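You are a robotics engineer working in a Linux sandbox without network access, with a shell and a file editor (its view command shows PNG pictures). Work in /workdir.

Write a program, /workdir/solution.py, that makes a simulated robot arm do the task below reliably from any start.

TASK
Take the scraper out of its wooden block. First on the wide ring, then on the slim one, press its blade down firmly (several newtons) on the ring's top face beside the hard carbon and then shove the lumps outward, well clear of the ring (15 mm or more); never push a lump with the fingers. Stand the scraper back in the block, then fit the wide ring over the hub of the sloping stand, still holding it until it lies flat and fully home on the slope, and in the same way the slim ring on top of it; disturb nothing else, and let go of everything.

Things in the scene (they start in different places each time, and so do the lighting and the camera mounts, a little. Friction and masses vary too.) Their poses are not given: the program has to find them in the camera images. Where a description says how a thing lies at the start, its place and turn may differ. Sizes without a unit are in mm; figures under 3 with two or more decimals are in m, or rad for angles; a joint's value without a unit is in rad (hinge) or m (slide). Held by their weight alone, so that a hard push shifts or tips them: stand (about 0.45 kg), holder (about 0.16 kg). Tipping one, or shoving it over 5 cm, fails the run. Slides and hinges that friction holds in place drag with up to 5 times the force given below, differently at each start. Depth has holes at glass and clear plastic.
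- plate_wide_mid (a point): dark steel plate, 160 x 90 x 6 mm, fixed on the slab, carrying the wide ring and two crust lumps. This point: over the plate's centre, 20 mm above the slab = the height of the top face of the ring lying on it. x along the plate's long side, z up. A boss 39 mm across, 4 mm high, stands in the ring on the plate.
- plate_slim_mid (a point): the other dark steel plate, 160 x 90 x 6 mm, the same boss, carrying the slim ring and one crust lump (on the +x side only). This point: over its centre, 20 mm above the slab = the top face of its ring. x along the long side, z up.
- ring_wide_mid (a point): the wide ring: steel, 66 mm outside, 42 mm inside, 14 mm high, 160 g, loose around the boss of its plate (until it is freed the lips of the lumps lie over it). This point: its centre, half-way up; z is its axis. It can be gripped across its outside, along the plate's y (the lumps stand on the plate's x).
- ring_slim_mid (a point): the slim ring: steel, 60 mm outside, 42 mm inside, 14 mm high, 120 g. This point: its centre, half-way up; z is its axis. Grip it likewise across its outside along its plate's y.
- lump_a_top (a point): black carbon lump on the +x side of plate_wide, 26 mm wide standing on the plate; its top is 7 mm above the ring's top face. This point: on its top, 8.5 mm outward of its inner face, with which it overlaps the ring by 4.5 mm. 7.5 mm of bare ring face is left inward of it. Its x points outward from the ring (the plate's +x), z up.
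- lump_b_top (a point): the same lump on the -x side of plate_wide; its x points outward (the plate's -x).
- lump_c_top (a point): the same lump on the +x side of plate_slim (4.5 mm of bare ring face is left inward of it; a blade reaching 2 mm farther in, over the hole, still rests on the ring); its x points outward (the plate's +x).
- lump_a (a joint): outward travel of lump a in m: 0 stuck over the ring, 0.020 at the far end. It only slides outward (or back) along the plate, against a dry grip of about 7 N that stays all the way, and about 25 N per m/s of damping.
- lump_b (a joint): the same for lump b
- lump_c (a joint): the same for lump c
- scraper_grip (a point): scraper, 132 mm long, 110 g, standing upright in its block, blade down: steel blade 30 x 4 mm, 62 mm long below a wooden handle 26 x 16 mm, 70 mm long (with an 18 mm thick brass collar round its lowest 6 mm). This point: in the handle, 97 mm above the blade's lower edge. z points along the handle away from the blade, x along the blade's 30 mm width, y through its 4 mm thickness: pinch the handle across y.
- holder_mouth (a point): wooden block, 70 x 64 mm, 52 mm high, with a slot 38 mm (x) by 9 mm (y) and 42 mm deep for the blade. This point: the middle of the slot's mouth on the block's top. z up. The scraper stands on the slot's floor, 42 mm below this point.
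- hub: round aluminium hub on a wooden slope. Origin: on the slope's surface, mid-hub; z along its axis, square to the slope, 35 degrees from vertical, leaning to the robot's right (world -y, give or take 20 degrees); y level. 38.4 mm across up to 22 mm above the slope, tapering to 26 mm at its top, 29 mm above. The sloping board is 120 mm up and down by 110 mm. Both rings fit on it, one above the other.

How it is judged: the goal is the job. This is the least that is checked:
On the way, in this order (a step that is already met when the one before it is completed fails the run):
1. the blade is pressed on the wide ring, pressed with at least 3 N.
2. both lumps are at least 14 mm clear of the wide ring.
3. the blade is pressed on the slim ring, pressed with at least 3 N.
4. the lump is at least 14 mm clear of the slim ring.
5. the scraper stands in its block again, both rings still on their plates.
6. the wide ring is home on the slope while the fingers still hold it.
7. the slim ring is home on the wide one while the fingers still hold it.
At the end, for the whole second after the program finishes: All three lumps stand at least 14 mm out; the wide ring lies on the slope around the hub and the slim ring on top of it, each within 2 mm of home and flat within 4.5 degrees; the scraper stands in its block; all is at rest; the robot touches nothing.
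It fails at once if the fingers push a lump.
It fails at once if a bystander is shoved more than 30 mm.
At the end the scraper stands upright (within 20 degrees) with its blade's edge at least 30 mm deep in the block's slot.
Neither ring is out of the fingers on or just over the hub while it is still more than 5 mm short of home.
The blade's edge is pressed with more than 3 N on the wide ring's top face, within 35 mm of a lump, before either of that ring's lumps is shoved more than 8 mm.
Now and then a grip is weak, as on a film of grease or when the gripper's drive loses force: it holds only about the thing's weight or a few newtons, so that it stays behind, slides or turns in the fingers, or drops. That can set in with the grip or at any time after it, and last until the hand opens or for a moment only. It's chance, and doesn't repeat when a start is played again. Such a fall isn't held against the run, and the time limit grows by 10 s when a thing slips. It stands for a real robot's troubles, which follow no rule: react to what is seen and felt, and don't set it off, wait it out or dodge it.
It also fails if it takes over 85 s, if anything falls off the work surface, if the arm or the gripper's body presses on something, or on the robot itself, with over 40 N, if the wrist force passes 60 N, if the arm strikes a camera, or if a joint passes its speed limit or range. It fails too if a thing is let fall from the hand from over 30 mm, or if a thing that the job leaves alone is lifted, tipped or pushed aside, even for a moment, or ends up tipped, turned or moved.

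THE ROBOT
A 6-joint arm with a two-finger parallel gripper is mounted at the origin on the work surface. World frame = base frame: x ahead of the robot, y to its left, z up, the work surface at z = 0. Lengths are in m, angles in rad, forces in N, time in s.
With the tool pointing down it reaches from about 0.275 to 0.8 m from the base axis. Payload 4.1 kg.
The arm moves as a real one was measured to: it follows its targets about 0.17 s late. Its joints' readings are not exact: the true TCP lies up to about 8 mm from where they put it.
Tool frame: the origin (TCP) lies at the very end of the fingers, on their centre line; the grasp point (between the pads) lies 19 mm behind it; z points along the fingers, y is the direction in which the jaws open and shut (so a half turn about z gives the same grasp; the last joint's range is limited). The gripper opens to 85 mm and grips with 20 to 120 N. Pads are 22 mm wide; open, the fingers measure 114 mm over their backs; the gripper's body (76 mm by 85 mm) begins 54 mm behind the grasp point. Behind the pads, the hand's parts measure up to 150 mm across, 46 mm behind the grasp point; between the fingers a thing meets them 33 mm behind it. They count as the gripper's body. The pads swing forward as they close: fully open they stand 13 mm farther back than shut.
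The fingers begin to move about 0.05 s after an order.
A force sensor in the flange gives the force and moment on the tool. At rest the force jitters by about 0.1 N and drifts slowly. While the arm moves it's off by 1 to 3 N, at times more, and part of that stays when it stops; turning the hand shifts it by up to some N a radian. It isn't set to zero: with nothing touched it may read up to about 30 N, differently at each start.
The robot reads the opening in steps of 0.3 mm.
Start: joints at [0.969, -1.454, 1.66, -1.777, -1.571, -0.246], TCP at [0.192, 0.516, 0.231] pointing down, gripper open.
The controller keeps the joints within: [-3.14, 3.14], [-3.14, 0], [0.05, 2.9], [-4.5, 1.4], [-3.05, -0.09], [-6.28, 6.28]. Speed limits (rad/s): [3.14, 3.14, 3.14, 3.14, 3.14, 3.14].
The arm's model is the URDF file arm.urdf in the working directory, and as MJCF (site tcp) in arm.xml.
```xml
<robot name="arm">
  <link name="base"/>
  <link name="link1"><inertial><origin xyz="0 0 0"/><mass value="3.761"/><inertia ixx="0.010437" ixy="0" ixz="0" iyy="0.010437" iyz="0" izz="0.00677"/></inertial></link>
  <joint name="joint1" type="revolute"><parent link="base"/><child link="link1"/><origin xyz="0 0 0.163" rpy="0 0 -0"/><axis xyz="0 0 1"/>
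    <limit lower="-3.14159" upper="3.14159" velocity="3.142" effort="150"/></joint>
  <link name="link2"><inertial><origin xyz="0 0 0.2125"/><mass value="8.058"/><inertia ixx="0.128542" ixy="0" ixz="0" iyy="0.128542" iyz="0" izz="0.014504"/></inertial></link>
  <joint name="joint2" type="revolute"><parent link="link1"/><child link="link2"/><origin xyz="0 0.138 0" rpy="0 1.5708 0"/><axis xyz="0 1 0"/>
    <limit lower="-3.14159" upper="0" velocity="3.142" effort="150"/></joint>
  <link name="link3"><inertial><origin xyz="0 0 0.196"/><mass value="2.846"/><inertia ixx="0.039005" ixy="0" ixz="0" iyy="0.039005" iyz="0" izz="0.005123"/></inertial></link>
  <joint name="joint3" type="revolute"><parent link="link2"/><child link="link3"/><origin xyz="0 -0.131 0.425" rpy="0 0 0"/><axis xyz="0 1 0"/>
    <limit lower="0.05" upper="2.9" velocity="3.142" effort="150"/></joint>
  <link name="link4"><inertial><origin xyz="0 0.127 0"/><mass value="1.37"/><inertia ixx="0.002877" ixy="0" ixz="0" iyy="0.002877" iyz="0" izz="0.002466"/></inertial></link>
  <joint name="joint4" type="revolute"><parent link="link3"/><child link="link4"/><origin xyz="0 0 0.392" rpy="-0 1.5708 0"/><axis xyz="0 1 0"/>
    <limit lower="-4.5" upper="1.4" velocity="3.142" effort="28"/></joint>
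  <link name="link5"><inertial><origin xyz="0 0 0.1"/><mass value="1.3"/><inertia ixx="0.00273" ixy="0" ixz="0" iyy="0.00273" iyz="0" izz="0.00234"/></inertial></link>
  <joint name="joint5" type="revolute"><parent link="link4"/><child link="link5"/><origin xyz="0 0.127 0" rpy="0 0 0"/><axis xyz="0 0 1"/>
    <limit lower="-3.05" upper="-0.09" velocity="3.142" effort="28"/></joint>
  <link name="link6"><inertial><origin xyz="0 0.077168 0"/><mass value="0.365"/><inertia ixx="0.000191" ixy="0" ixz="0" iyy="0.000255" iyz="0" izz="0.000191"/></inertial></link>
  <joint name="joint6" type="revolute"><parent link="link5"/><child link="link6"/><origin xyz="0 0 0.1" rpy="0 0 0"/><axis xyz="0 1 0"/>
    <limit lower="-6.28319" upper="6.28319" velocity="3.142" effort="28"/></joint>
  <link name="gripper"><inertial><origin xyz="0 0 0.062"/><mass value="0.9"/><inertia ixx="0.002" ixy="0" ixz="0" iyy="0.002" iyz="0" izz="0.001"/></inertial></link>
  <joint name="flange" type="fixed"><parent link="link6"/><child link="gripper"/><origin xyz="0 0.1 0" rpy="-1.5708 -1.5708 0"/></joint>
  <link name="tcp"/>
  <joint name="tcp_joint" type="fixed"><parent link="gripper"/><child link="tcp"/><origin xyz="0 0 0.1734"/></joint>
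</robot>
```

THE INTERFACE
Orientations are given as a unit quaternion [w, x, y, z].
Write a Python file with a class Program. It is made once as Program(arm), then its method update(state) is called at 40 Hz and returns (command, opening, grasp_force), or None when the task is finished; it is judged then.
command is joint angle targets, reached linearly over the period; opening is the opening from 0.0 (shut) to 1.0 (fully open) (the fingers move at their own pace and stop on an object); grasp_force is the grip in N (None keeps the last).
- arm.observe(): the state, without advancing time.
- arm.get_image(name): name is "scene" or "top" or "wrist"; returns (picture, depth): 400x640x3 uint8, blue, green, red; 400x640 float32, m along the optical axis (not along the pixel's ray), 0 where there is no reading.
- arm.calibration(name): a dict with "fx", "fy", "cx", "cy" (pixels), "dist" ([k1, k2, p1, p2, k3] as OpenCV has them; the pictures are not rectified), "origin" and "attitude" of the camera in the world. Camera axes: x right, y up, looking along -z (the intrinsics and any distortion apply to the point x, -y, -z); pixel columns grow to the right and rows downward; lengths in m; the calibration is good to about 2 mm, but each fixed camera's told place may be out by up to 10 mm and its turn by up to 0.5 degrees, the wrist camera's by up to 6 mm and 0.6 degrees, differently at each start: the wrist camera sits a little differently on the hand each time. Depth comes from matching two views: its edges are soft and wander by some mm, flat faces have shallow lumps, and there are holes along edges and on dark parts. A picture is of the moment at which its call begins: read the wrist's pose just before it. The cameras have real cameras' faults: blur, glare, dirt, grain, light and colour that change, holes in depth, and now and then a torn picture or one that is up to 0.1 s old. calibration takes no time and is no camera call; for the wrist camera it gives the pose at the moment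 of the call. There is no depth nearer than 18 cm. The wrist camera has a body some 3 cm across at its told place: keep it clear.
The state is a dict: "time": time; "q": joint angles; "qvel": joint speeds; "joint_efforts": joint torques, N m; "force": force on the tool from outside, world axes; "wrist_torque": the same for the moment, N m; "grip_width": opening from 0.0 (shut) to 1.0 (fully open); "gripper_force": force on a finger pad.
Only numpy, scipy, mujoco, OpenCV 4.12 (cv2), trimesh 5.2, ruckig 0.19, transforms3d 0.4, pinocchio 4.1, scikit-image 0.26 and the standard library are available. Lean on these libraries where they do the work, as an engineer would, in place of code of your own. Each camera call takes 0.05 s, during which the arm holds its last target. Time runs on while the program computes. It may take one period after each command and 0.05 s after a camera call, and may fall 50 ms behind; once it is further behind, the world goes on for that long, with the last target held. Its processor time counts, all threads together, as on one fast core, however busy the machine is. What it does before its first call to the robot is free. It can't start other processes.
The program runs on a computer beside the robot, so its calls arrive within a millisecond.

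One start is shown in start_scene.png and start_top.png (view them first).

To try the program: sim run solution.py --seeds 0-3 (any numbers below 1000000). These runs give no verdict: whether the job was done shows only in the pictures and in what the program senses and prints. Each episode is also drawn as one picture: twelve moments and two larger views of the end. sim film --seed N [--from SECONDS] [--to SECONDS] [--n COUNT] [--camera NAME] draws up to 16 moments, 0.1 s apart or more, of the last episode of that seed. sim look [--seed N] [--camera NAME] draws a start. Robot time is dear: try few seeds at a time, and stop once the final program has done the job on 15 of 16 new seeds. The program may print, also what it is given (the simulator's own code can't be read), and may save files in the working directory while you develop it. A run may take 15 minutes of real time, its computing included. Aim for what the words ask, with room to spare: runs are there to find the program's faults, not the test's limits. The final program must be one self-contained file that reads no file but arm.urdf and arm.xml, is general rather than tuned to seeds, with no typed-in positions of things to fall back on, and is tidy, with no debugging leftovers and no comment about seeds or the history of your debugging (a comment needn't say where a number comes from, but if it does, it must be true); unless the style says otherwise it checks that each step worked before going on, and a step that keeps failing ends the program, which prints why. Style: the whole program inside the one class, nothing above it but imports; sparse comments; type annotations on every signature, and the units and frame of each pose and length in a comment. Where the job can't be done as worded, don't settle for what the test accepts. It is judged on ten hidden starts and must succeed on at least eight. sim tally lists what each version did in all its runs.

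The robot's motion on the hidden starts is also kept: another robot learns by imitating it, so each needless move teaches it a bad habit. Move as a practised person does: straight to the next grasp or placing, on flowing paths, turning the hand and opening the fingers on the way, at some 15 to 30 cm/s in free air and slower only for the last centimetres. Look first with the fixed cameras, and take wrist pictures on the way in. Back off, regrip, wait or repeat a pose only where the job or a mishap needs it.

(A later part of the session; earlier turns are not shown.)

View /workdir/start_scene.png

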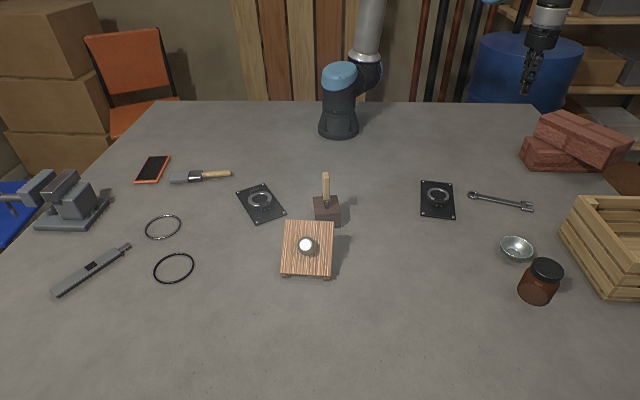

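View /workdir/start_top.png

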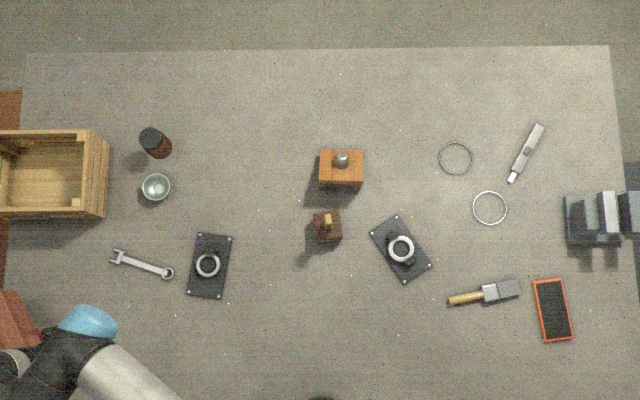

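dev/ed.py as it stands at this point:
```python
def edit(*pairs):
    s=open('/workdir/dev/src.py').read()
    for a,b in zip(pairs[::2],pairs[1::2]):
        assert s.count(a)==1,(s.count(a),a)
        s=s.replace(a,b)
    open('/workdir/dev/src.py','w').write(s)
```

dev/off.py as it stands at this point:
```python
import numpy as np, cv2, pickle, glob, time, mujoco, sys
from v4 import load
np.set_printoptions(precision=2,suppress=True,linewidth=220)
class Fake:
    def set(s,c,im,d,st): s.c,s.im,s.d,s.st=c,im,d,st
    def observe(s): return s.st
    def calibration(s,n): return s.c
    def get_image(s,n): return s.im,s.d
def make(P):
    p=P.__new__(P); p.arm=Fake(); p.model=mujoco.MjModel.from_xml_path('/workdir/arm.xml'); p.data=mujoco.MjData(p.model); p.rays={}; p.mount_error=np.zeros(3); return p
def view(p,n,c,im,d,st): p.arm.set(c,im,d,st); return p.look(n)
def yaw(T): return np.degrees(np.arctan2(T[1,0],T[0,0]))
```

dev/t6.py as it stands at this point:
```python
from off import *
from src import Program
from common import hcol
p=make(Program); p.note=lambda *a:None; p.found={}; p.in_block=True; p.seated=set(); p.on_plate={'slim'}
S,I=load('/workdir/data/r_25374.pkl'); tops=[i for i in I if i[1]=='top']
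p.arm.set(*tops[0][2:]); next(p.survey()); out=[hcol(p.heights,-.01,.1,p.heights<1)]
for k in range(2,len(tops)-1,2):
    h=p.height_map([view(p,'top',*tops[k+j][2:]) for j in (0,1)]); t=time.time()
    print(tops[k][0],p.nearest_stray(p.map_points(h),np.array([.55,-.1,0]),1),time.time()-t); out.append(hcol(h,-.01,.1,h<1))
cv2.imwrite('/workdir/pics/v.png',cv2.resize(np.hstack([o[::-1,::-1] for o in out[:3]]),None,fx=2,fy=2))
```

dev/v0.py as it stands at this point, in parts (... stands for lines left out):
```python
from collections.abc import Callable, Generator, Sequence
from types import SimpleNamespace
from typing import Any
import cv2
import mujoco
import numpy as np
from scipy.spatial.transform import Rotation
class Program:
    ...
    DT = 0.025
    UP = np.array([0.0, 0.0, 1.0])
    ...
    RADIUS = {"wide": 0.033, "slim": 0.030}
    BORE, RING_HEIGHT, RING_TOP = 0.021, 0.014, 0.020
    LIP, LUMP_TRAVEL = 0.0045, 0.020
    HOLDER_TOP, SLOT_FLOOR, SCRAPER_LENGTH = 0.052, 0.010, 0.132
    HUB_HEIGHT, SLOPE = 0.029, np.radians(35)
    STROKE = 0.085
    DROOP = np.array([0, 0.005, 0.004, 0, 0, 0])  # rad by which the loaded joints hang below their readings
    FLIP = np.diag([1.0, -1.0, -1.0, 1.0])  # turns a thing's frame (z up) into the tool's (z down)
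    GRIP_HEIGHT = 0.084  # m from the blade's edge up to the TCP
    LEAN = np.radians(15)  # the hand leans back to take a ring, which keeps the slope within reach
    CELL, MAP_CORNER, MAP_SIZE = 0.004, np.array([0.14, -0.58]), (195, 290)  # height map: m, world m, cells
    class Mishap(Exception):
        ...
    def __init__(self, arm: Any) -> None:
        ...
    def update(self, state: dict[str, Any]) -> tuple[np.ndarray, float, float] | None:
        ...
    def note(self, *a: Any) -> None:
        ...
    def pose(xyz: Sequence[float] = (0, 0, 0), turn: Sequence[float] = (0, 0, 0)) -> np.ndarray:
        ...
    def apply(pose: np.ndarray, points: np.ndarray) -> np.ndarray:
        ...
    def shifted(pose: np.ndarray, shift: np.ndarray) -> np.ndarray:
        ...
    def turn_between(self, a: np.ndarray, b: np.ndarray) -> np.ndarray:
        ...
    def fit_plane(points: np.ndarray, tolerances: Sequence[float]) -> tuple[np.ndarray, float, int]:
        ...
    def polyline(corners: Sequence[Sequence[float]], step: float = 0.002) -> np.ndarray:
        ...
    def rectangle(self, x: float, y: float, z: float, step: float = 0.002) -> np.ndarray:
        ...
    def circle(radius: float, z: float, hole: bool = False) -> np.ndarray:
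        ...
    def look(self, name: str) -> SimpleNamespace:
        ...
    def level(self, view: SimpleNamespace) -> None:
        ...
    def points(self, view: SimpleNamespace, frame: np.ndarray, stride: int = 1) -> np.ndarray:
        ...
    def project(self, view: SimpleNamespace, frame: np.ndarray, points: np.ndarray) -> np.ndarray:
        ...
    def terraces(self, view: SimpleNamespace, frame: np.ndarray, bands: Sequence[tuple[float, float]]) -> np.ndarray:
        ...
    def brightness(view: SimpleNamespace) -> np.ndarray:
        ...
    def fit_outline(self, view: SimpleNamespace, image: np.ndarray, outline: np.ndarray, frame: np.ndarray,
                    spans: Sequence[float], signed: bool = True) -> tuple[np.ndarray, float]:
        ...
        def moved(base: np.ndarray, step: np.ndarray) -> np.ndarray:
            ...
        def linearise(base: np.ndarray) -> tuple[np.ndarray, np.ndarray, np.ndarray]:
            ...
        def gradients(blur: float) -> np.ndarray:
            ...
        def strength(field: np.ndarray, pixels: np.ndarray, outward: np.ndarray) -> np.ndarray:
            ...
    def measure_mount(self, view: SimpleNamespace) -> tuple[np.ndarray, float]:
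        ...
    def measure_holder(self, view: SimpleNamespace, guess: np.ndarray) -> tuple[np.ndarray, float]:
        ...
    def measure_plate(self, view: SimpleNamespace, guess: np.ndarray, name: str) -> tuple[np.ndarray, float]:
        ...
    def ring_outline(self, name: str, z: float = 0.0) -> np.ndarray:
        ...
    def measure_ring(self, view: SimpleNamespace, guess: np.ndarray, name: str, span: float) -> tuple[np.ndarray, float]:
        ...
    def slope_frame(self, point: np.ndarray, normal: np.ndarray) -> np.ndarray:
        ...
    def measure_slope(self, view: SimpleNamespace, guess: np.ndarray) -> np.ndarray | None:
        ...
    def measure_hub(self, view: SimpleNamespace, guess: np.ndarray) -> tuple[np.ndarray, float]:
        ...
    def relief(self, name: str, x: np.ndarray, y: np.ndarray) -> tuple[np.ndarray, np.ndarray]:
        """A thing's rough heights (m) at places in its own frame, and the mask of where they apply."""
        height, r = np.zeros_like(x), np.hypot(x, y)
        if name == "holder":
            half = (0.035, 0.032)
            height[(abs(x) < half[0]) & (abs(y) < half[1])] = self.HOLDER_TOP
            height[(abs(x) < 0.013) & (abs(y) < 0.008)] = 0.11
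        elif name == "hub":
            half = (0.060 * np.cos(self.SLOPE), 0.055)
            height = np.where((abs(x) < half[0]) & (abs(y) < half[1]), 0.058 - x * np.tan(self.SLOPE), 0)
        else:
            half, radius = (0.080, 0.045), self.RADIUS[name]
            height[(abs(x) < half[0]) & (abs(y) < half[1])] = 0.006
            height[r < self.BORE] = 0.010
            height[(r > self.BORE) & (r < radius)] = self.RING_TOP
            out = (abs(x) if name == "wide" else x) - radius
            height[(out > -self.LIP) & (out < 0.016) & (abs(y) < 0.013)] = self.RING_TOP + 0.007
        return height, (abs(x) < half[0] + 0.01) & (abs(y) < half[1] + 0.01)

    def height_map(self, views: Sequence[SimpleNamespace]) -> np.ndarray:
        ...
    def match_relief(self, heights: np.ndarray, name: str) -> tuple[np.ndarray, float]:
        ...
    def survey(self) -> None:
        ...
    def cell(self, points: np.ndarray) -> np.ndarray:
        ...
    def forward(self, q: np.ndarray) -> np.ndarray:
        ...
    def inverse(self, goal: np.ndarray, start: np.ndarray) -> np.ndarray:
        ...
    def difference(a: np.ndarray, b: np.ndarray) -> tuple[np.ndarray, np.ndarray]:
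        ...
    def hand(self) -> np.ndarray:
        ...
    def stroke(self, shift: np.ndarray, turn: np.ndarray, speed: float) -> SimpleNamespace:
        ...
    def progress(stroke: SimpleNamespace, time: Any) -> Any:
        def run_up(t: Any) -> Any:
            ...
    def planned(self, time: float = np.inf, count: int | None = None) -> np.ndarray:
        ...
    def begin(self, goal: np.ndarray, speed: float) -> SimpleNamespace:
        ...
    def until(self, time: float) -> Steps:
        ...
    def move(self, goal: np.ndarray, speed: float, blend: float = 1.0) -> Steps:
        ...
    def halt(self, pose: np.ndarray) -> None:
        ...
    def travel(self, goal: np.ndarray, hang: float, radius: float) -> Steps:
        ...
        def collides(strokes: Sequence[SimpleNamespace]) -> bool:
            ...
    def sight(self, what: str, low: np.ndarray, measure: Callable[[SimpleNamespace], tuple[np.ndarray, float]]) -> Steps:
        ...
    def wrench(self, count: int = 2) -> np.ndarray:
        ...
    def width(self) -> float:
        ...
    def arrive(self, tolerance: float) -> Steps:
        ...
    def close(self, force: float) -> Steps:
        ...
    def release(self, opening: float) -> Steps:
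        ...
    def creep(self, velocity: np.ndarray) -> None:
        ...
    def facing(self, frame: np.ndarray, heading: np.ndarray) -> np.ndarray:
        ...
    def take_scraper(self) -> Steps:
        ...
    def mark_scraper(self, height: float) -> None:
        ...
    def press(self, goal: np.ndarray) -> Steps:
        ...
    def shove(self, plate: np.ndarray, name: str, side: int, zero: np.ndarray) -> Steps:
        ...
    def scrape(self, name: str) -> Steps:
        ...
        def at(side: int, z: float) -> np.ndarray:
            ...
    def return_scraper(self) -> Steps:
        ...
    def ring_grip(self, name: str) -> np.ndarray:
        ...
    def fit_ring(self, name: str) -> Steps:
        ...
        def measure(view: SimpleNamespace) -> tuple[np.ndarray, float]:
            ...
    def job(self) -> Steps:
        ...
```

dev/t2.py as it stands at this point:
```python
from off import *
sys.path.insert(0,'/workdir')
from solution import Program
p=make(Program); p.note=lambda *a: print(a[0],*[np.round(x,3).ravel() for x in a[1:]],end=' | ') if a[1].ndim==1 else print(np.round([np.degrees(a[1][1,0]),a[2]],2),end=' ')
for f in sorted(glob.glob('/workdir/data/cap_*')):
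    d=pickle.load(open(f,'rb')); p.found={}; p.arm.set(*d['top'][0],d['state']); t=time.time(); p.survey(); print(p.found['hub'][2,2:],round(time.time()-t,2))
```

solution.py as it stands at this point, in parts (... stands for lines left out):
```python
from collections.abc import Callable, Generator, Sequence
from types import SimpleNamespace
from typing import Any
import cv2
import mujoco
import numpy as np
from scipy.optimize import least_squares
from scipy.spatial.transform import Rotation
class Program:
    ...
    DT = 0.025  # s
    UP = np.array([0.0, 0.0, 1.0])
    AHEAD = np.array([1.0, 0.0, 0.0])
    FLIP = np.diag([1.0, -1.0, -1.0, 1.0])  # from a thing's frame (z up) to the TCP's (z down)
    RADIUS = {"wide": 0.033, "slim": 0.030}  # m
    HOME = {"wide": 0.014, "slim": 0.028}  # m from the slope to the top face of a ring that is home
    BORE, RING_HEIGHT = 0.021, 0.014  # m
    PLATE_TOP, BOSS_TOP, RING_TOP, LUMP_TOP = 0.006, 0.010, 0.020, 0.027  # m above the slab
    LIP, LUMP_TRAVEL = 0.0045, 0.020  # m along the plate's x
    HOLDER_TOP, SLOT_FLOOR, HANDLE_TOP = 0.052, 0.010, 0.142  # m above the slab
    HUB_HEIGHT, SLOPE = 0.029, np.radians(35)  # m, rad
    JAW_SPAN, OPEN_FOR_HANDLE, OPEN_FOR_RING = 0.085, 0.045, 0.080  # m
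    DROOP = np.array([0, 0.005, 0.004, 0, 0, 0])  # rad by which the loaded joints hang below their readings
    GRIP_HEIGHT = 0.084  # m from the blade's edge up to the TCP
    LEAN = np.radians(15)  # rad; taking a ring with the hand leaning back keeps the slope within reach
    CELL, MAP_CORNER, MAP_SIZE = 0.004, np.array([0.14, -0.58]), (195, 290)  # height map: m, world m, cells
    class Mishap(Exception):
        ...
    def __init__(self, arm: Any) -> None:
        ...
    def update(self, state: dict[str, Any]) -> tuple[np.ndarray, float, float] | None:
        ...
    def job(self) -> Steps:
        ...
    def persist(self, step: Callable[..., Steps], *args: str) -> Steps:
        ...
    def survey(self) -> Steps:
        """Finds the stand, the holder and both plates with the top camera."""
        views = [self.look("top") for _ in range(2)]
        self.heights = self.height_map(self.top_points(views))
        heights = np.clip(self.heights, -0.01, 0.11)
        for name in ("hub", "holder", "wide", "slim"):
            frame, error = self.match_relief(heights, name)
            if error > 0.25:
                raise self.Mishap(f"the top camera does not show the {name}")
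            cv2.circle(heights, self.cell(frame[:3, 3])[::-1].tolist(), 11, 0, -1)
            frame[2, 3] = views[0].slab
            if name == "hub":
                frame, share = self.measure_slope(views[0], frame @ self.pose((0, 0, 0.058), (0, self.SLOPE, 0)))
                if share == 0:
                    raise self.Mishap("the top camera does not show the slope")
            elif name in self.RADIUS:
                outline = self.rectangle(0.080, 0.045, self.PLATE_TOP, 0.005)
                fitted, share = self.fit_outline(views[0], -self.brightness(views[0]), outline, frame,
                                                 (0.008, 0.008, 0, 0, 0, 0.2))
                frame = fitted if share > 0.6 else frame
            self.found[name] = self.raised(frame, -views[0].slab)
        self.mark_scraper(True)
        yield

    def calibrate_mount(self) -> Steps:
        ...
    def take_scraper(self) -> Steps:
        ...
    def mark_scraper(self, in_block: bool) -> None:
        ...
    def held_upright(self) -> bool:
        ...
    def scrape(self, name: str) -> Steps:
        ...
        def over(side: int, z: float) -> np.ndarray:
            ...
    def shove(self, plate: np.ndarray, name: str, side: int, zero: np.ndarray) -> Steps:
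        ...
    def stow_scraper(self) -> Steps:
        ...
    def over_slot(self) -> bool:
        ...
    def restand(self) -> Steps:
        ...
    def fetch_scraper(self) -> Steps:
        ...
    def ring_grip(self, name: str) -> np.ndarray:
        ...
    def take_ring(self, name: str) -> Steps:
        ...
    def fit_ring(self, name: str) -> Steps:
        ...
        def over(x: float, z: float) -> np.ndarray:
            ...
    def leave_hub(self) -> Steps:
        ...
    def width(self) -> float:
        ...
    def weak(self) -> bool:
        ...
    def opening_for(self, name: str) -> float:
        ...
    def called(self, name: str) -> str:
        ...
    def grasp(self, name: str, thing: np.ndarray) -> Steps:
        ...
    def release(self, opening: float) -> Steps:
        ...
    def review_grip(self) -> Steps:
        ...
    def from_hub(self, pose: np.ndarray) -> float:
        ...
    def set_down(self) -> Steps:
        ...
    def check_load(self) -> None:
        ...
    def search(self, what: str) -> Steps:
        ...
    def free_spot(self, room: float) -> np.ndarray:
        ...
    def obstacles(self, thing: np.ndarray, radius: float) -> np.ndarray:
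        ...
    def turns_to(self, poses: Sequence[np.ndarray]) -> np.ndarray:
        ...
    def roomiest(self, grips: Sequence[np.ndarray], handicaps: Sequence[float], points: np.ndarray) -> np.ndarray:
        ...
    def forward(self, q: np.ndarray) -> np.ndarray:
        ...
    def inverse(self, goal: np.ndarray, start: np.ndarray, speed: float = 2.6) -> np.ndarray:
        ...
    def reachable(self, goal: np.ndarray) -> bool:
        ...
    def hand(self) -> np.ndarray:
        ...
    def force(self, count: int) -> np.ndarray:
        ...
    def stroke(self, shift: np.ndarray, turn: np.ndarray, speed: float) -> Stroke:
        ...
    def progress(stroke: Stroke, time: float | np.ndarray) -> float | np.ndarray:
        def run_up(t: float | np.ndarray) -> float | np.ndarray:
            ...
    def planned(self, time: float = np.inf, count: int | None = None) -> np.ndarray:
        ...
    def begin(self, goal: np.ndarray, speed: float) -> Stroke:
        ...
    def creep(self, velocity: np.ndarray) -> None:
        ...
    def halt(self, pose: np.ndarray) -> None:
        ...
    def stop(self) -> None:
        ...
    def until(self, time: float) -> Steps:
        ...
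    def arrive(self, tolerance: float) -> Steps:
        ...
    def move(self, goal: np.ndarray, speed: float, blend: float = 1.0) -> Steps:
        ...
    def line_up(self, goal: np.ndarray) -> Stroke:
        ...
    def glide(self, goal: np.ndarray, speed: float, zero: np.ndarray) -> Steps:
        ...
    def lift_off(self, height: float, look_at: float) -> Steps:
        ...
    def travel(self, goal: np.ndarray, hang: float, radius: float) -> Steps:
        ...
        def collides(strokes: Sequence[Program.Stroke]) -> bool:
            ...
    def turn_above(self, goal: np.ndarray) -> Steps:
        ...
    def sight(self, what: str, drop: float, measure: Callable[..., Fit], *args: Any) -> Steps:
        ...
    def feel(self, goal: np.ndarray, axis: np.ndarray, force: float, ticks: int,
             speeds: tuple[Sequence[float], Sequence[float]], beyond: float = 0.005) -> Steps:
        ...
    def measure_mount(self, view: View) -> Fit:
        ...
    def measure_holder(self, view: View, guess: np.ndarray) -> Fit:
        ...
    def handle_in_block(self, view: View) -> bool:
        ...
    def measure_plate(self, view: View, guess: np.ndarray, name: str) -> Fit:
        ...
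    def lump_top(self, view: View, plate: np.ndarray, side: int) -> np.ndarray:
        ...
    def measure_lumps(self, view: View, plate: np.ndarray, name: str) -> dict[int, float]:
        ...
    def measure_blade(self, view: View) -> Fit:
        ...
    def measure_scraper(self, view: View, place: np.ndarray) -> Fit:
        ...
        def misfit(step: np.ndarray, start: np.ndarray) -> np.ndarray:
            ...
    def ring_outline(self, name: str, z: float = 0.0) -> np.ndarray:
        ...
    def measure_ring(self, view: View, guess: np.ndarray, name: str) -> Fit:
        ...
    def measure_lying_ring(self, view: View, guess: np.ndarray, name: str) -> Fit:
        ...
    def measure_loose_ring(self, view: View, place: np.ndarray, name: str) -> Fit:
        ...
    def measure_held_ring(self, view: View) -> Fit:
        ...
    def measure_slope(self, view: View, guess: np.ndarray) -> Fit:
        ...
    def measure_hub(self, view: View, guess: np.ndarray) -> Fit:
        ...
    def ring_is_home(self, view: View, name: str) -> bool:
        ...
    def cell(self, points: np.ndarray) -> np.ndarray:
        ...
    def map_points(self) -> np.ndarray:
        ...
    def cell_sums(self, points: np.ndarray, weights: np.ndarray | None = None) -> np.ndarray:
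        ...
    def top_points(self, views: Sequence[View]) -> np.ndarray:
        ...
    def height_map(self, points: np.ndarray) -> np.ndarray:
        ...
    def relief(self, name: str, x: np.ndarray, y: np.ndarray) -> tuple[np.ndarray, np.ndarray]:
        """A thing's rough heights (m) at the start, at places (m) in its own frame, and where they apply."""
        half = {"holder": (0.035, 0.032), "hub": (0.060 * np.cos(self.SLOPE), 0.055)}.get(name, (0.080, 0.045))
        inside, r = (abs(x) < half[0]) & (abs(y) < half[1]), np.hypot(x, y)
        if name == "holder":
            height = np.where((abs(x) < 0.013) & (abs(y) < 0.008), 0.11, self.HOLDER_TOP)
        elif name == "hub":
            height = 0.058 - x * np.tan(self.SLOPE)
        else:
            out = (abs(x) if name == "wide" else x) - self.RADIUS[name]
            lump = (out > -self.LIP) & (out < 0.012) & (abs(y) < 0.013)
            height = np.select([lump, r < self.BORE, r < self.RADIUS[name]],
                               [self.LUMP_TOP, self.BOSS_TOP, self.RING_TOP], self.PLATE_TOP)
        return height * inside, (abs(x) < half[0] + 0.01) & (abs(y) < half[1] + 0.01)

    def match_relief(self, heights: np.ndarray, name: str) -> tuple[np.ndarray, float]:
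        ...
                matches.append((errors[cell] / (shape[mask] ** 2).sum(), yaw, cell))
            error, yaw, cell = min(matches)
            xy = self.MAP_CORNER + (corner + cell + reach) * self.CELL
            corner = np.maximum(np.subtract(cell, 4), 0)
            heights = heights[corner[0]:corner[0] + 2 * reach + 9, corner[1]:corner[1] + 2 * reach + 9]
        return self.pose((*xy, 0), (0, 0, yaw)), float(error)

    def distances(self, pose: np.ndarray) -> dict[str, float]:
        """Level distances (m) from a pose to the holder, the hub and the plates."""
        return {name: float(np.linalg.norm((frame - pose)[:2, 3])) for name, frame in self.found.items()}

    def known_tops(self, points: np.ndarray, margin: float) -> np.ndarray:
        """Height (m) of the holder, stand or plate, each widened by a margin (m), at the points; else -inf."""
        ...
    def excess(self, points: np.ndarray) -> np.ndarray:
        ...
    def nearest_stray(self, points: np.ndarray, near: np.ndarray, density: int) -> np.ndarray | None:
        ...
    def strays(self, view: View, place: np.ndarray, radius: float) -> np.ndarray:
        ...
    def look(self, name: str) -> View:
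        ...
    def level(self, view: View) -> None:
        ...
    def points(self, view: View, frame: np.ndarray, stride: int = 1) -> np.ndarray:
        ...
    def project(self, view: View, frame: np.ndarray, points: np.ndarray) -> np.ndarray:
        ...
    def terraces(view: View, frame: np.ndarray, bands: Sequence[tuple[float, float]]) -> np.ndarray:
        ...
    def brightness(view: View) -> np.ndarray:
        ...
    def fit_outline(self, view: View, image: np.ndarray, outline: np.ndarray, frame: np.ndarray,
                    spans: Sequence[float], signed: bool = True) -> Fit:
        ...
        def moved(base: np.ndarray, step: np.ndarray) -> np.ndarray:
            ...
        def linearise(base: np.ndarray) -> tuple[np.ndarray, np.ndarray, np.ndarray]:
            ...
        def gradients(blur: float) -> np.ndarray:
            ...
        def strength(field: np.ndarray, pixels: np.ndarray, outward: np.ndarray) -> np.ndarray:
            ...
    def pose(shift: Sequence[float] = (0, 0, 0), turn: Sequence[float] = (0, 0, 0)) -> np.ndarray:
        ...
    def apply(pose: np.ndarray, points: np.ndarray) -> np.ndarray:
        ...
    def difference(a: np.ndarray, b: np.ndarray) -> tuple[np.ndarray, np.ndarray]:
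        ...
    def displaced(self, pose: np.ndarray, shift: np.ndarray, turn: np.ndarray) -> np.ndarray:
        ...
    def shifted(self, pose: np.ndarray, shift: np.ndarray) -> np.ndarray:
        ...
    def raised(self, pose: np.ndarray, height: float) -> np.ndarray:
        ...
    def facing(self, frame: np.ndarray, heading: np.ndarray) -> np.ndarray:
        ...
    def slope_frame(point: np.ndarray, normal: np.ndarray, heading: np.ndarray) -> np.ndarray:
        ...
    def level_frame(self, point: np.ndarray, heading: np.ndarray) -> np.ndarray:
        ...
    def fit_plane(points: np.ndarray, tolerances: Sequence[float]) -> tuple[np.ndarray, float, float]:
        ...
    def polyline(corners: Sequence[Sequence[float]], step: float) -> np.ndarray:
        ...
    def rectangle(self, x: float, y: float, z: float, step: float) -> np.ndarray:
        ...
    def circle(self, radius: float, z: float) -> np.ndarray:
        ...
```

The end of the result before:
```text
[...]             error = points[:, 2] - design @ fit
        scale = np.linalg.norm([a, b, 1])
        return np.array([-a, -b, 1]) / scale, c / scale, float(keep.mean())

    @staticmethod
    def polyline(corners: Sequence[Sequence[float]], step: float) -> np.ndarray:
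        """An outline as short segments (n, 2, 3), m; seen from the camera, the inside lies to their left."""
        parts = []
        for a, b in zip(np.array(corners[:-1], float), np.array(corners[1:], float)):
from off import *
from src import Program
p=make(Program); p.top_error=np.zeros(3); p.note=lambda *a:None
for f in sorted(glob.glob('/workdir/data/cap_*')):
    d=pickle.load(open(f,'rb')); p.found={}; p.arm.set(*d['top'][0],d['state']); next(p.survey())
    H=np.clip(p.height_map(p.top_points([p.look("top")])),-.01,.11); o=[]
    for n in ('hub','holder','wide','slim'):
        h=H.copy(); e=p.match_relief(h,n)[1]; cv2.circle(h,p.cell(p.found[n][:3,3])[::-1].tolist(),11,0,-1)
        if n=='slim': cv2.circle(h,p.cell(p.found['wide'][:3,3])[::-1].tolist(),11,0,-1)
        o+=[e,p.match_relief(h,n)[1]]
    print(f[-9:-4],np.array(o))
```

```bash
cd /workdir/dev; cat > e1.py <<'E'
from ed import edit
edit("(out < 0.012) & (abs(y) < 0.013)","(out < 0.016) & (abs(y) < 0.013)")
edit('''        for name in ("hub", "holder", "wide", "slim"):
            frame, error = self.match_relief(heights, name)
            self.note(name, frame[:2, 3], error)  #DEV
            if error > 0.25:
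                raise self.Mishap(f"the top camera does not show the {name}")
            cv2.circle(heights, self.cell(frame[:3, 3])[::-1].tolist(), 11, 0, -1)
''','''        matches = self.match_in_turn(heights, ("hub", "holder"))
        # The plates look alike, so each gets first pick once.
        matches |= min((self.match_in_turn(heights.copy(), order) for order in (("wide", "slim"), ("slim", "wide"))),
                       key=lambda plates: sum(error for _, error in plates.values()))
        for name, (frame, error) in matches.items():
            self.note(name, frame[:2, 3], error)  #DEV
            if error > 0.25:
                raise self.Mishap(f"the top camera does not show the {name}")
''','''    def distances(self''','''    def match_in_turn(self, heights: np.ndarray, names: Sequence[str]) -> dict[str, tuple[np.ndarray, float]]:
        """Matches one thing after the other, rubbing each out of the given height map."""
        matches = {}
        for name in names:
            matches[name] = self.match_relief(heights, name)
            cv2.circle(heights, self.cell(matches[name][0][:3, 3])[::-1].tolist(), 11, 0, -1)
        return matches

    def distances(self''')
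E
python3 e1.py
cat > t6.py <<'E'
from off import *
from src import Program
import time
p=make(Program); p.top_error=np.zeros(3); p.note=lambda *a:None
for f in sorted(glob.glob('/workdir/data/cap_*')):
    d=pickle.load(open(f,'rb')); p.found={}; p.arm.set(*d['top'][0],d['state']); t=time.process_time(); next(p.survey()); t=time.process_time()-t
    H=np.clip(p.heights,-.01,.11); H=np.clip(p.height_map(p.top_points([p.look("top")])),-.01,.11); m=p.match_in_turn(H,('hub','holder'))
    E=np.zeros((2,2))
    for i,keep in enumerate(('wide','slim')):
        h=H.copy(); cv2.circle(h,p.cell(p.found['slim' if keep=='wide' else 'wide'][:3,3])[::-1].tolist(),11,0,-1)
        for j,n in enumerate(('wide','slim')): E[i,j]=p.match_relief(h,n)[1]
    print(f[-9:-4],round(t,2),[round(v[1],3) for v in m.values()],E.round(3).ravel(),'right',np.trace(E).round(3),'swapped',(E.sum()-np.trace(E)).round(3))
E
python3 t6.py; cd ..; sim film --seed 28 --from 34 --to 42 --n 16 --camera top
```

```text
02782 0.42 [0.067, 0.056] [0.05 0.17 0.17 0.07] right 0.121 swapped 0.334
04420 0.39 [0.071, 0.039] [0.06 0.17 0.18 0.07] right 0.127 swapped 0.349
04759 0.38 [0.074, 0.042] [0.07 0.16 0.17 0.08] right 0.147 swapped 0.336
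07665 0.38 [0.071, 0.036] [0.04 0.15 0.13 0.05] right 0.096 swapped 0.285
07704 0.39 [0.08, 0.035] [0.07 0.11 0.18 0.07] right 0.136 swapped 0.291
61045 0.41 [0.077, 0.039] [0.09 0.14 0.15 0.06] right 0.148 swapped 0.297
12286 0.42 [0.065, 0.041] [0.05 0.14 0.21 0.07] right 0.123 swapped 0.349
16568 0.42 [0.054, 0.024] [0.05 0.14 0.19 0.1 ] right 0.141 swapped 0.335
61672 0.42 [0.068, 0.024] [0.05 0.2  0.13 0.06] right 0.101 swapped 0.324
20229 0.42 [0.057, 0.091] [0.07 0.16 0.13 0.05] right 0.12 swapped 0.29
25374 0.44 [0.078, 0.052] [0.05 0.15 0.18 0.07] right 0.124 swapped 0.332
26671 0.42 [0.056, 0.038] [0.04 0.15 0.15 0.07] right 0.107 swapped 0.297
29035 0.44 [0.068, 0.026] [0.05 0.17 0.12 0.07] right 0.122 swapped 0.287
30157 0.42 [0.053, 0.025] [0.05 0.19 0.15 0.07] right 0.128 swapped 0.339
30370 0.43 [0.061, 0.037] [0.05 0.14 0.14 0.06] right 0.114 swapped 0.284
30518 0.42 [0.058, 0.032] [0.05 0.2  0.15 0.06] right 0.112 swapped 0.35
31916 0.42 [0.074, 0.051] [0.07 0.15 0.14 0.06] right 0.125 swapped 0.291
88520 0.42 [0.056, 0.037] [0.06 0.16 0.14 0.05] right 0.107 swapped 0.302
94606 0.43 [0.062, 0.074] [0.06 0.21 0.15 0.05] right 0.109 swapped 0.357
99586 0.42 [0.059, 0.046] [0.06 0.17 0.17 0.07] right 0.12 swapped 0.338
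picture: /workdir/pics/part_1_28.png
```

View /workdir/pics/part_1_28.png

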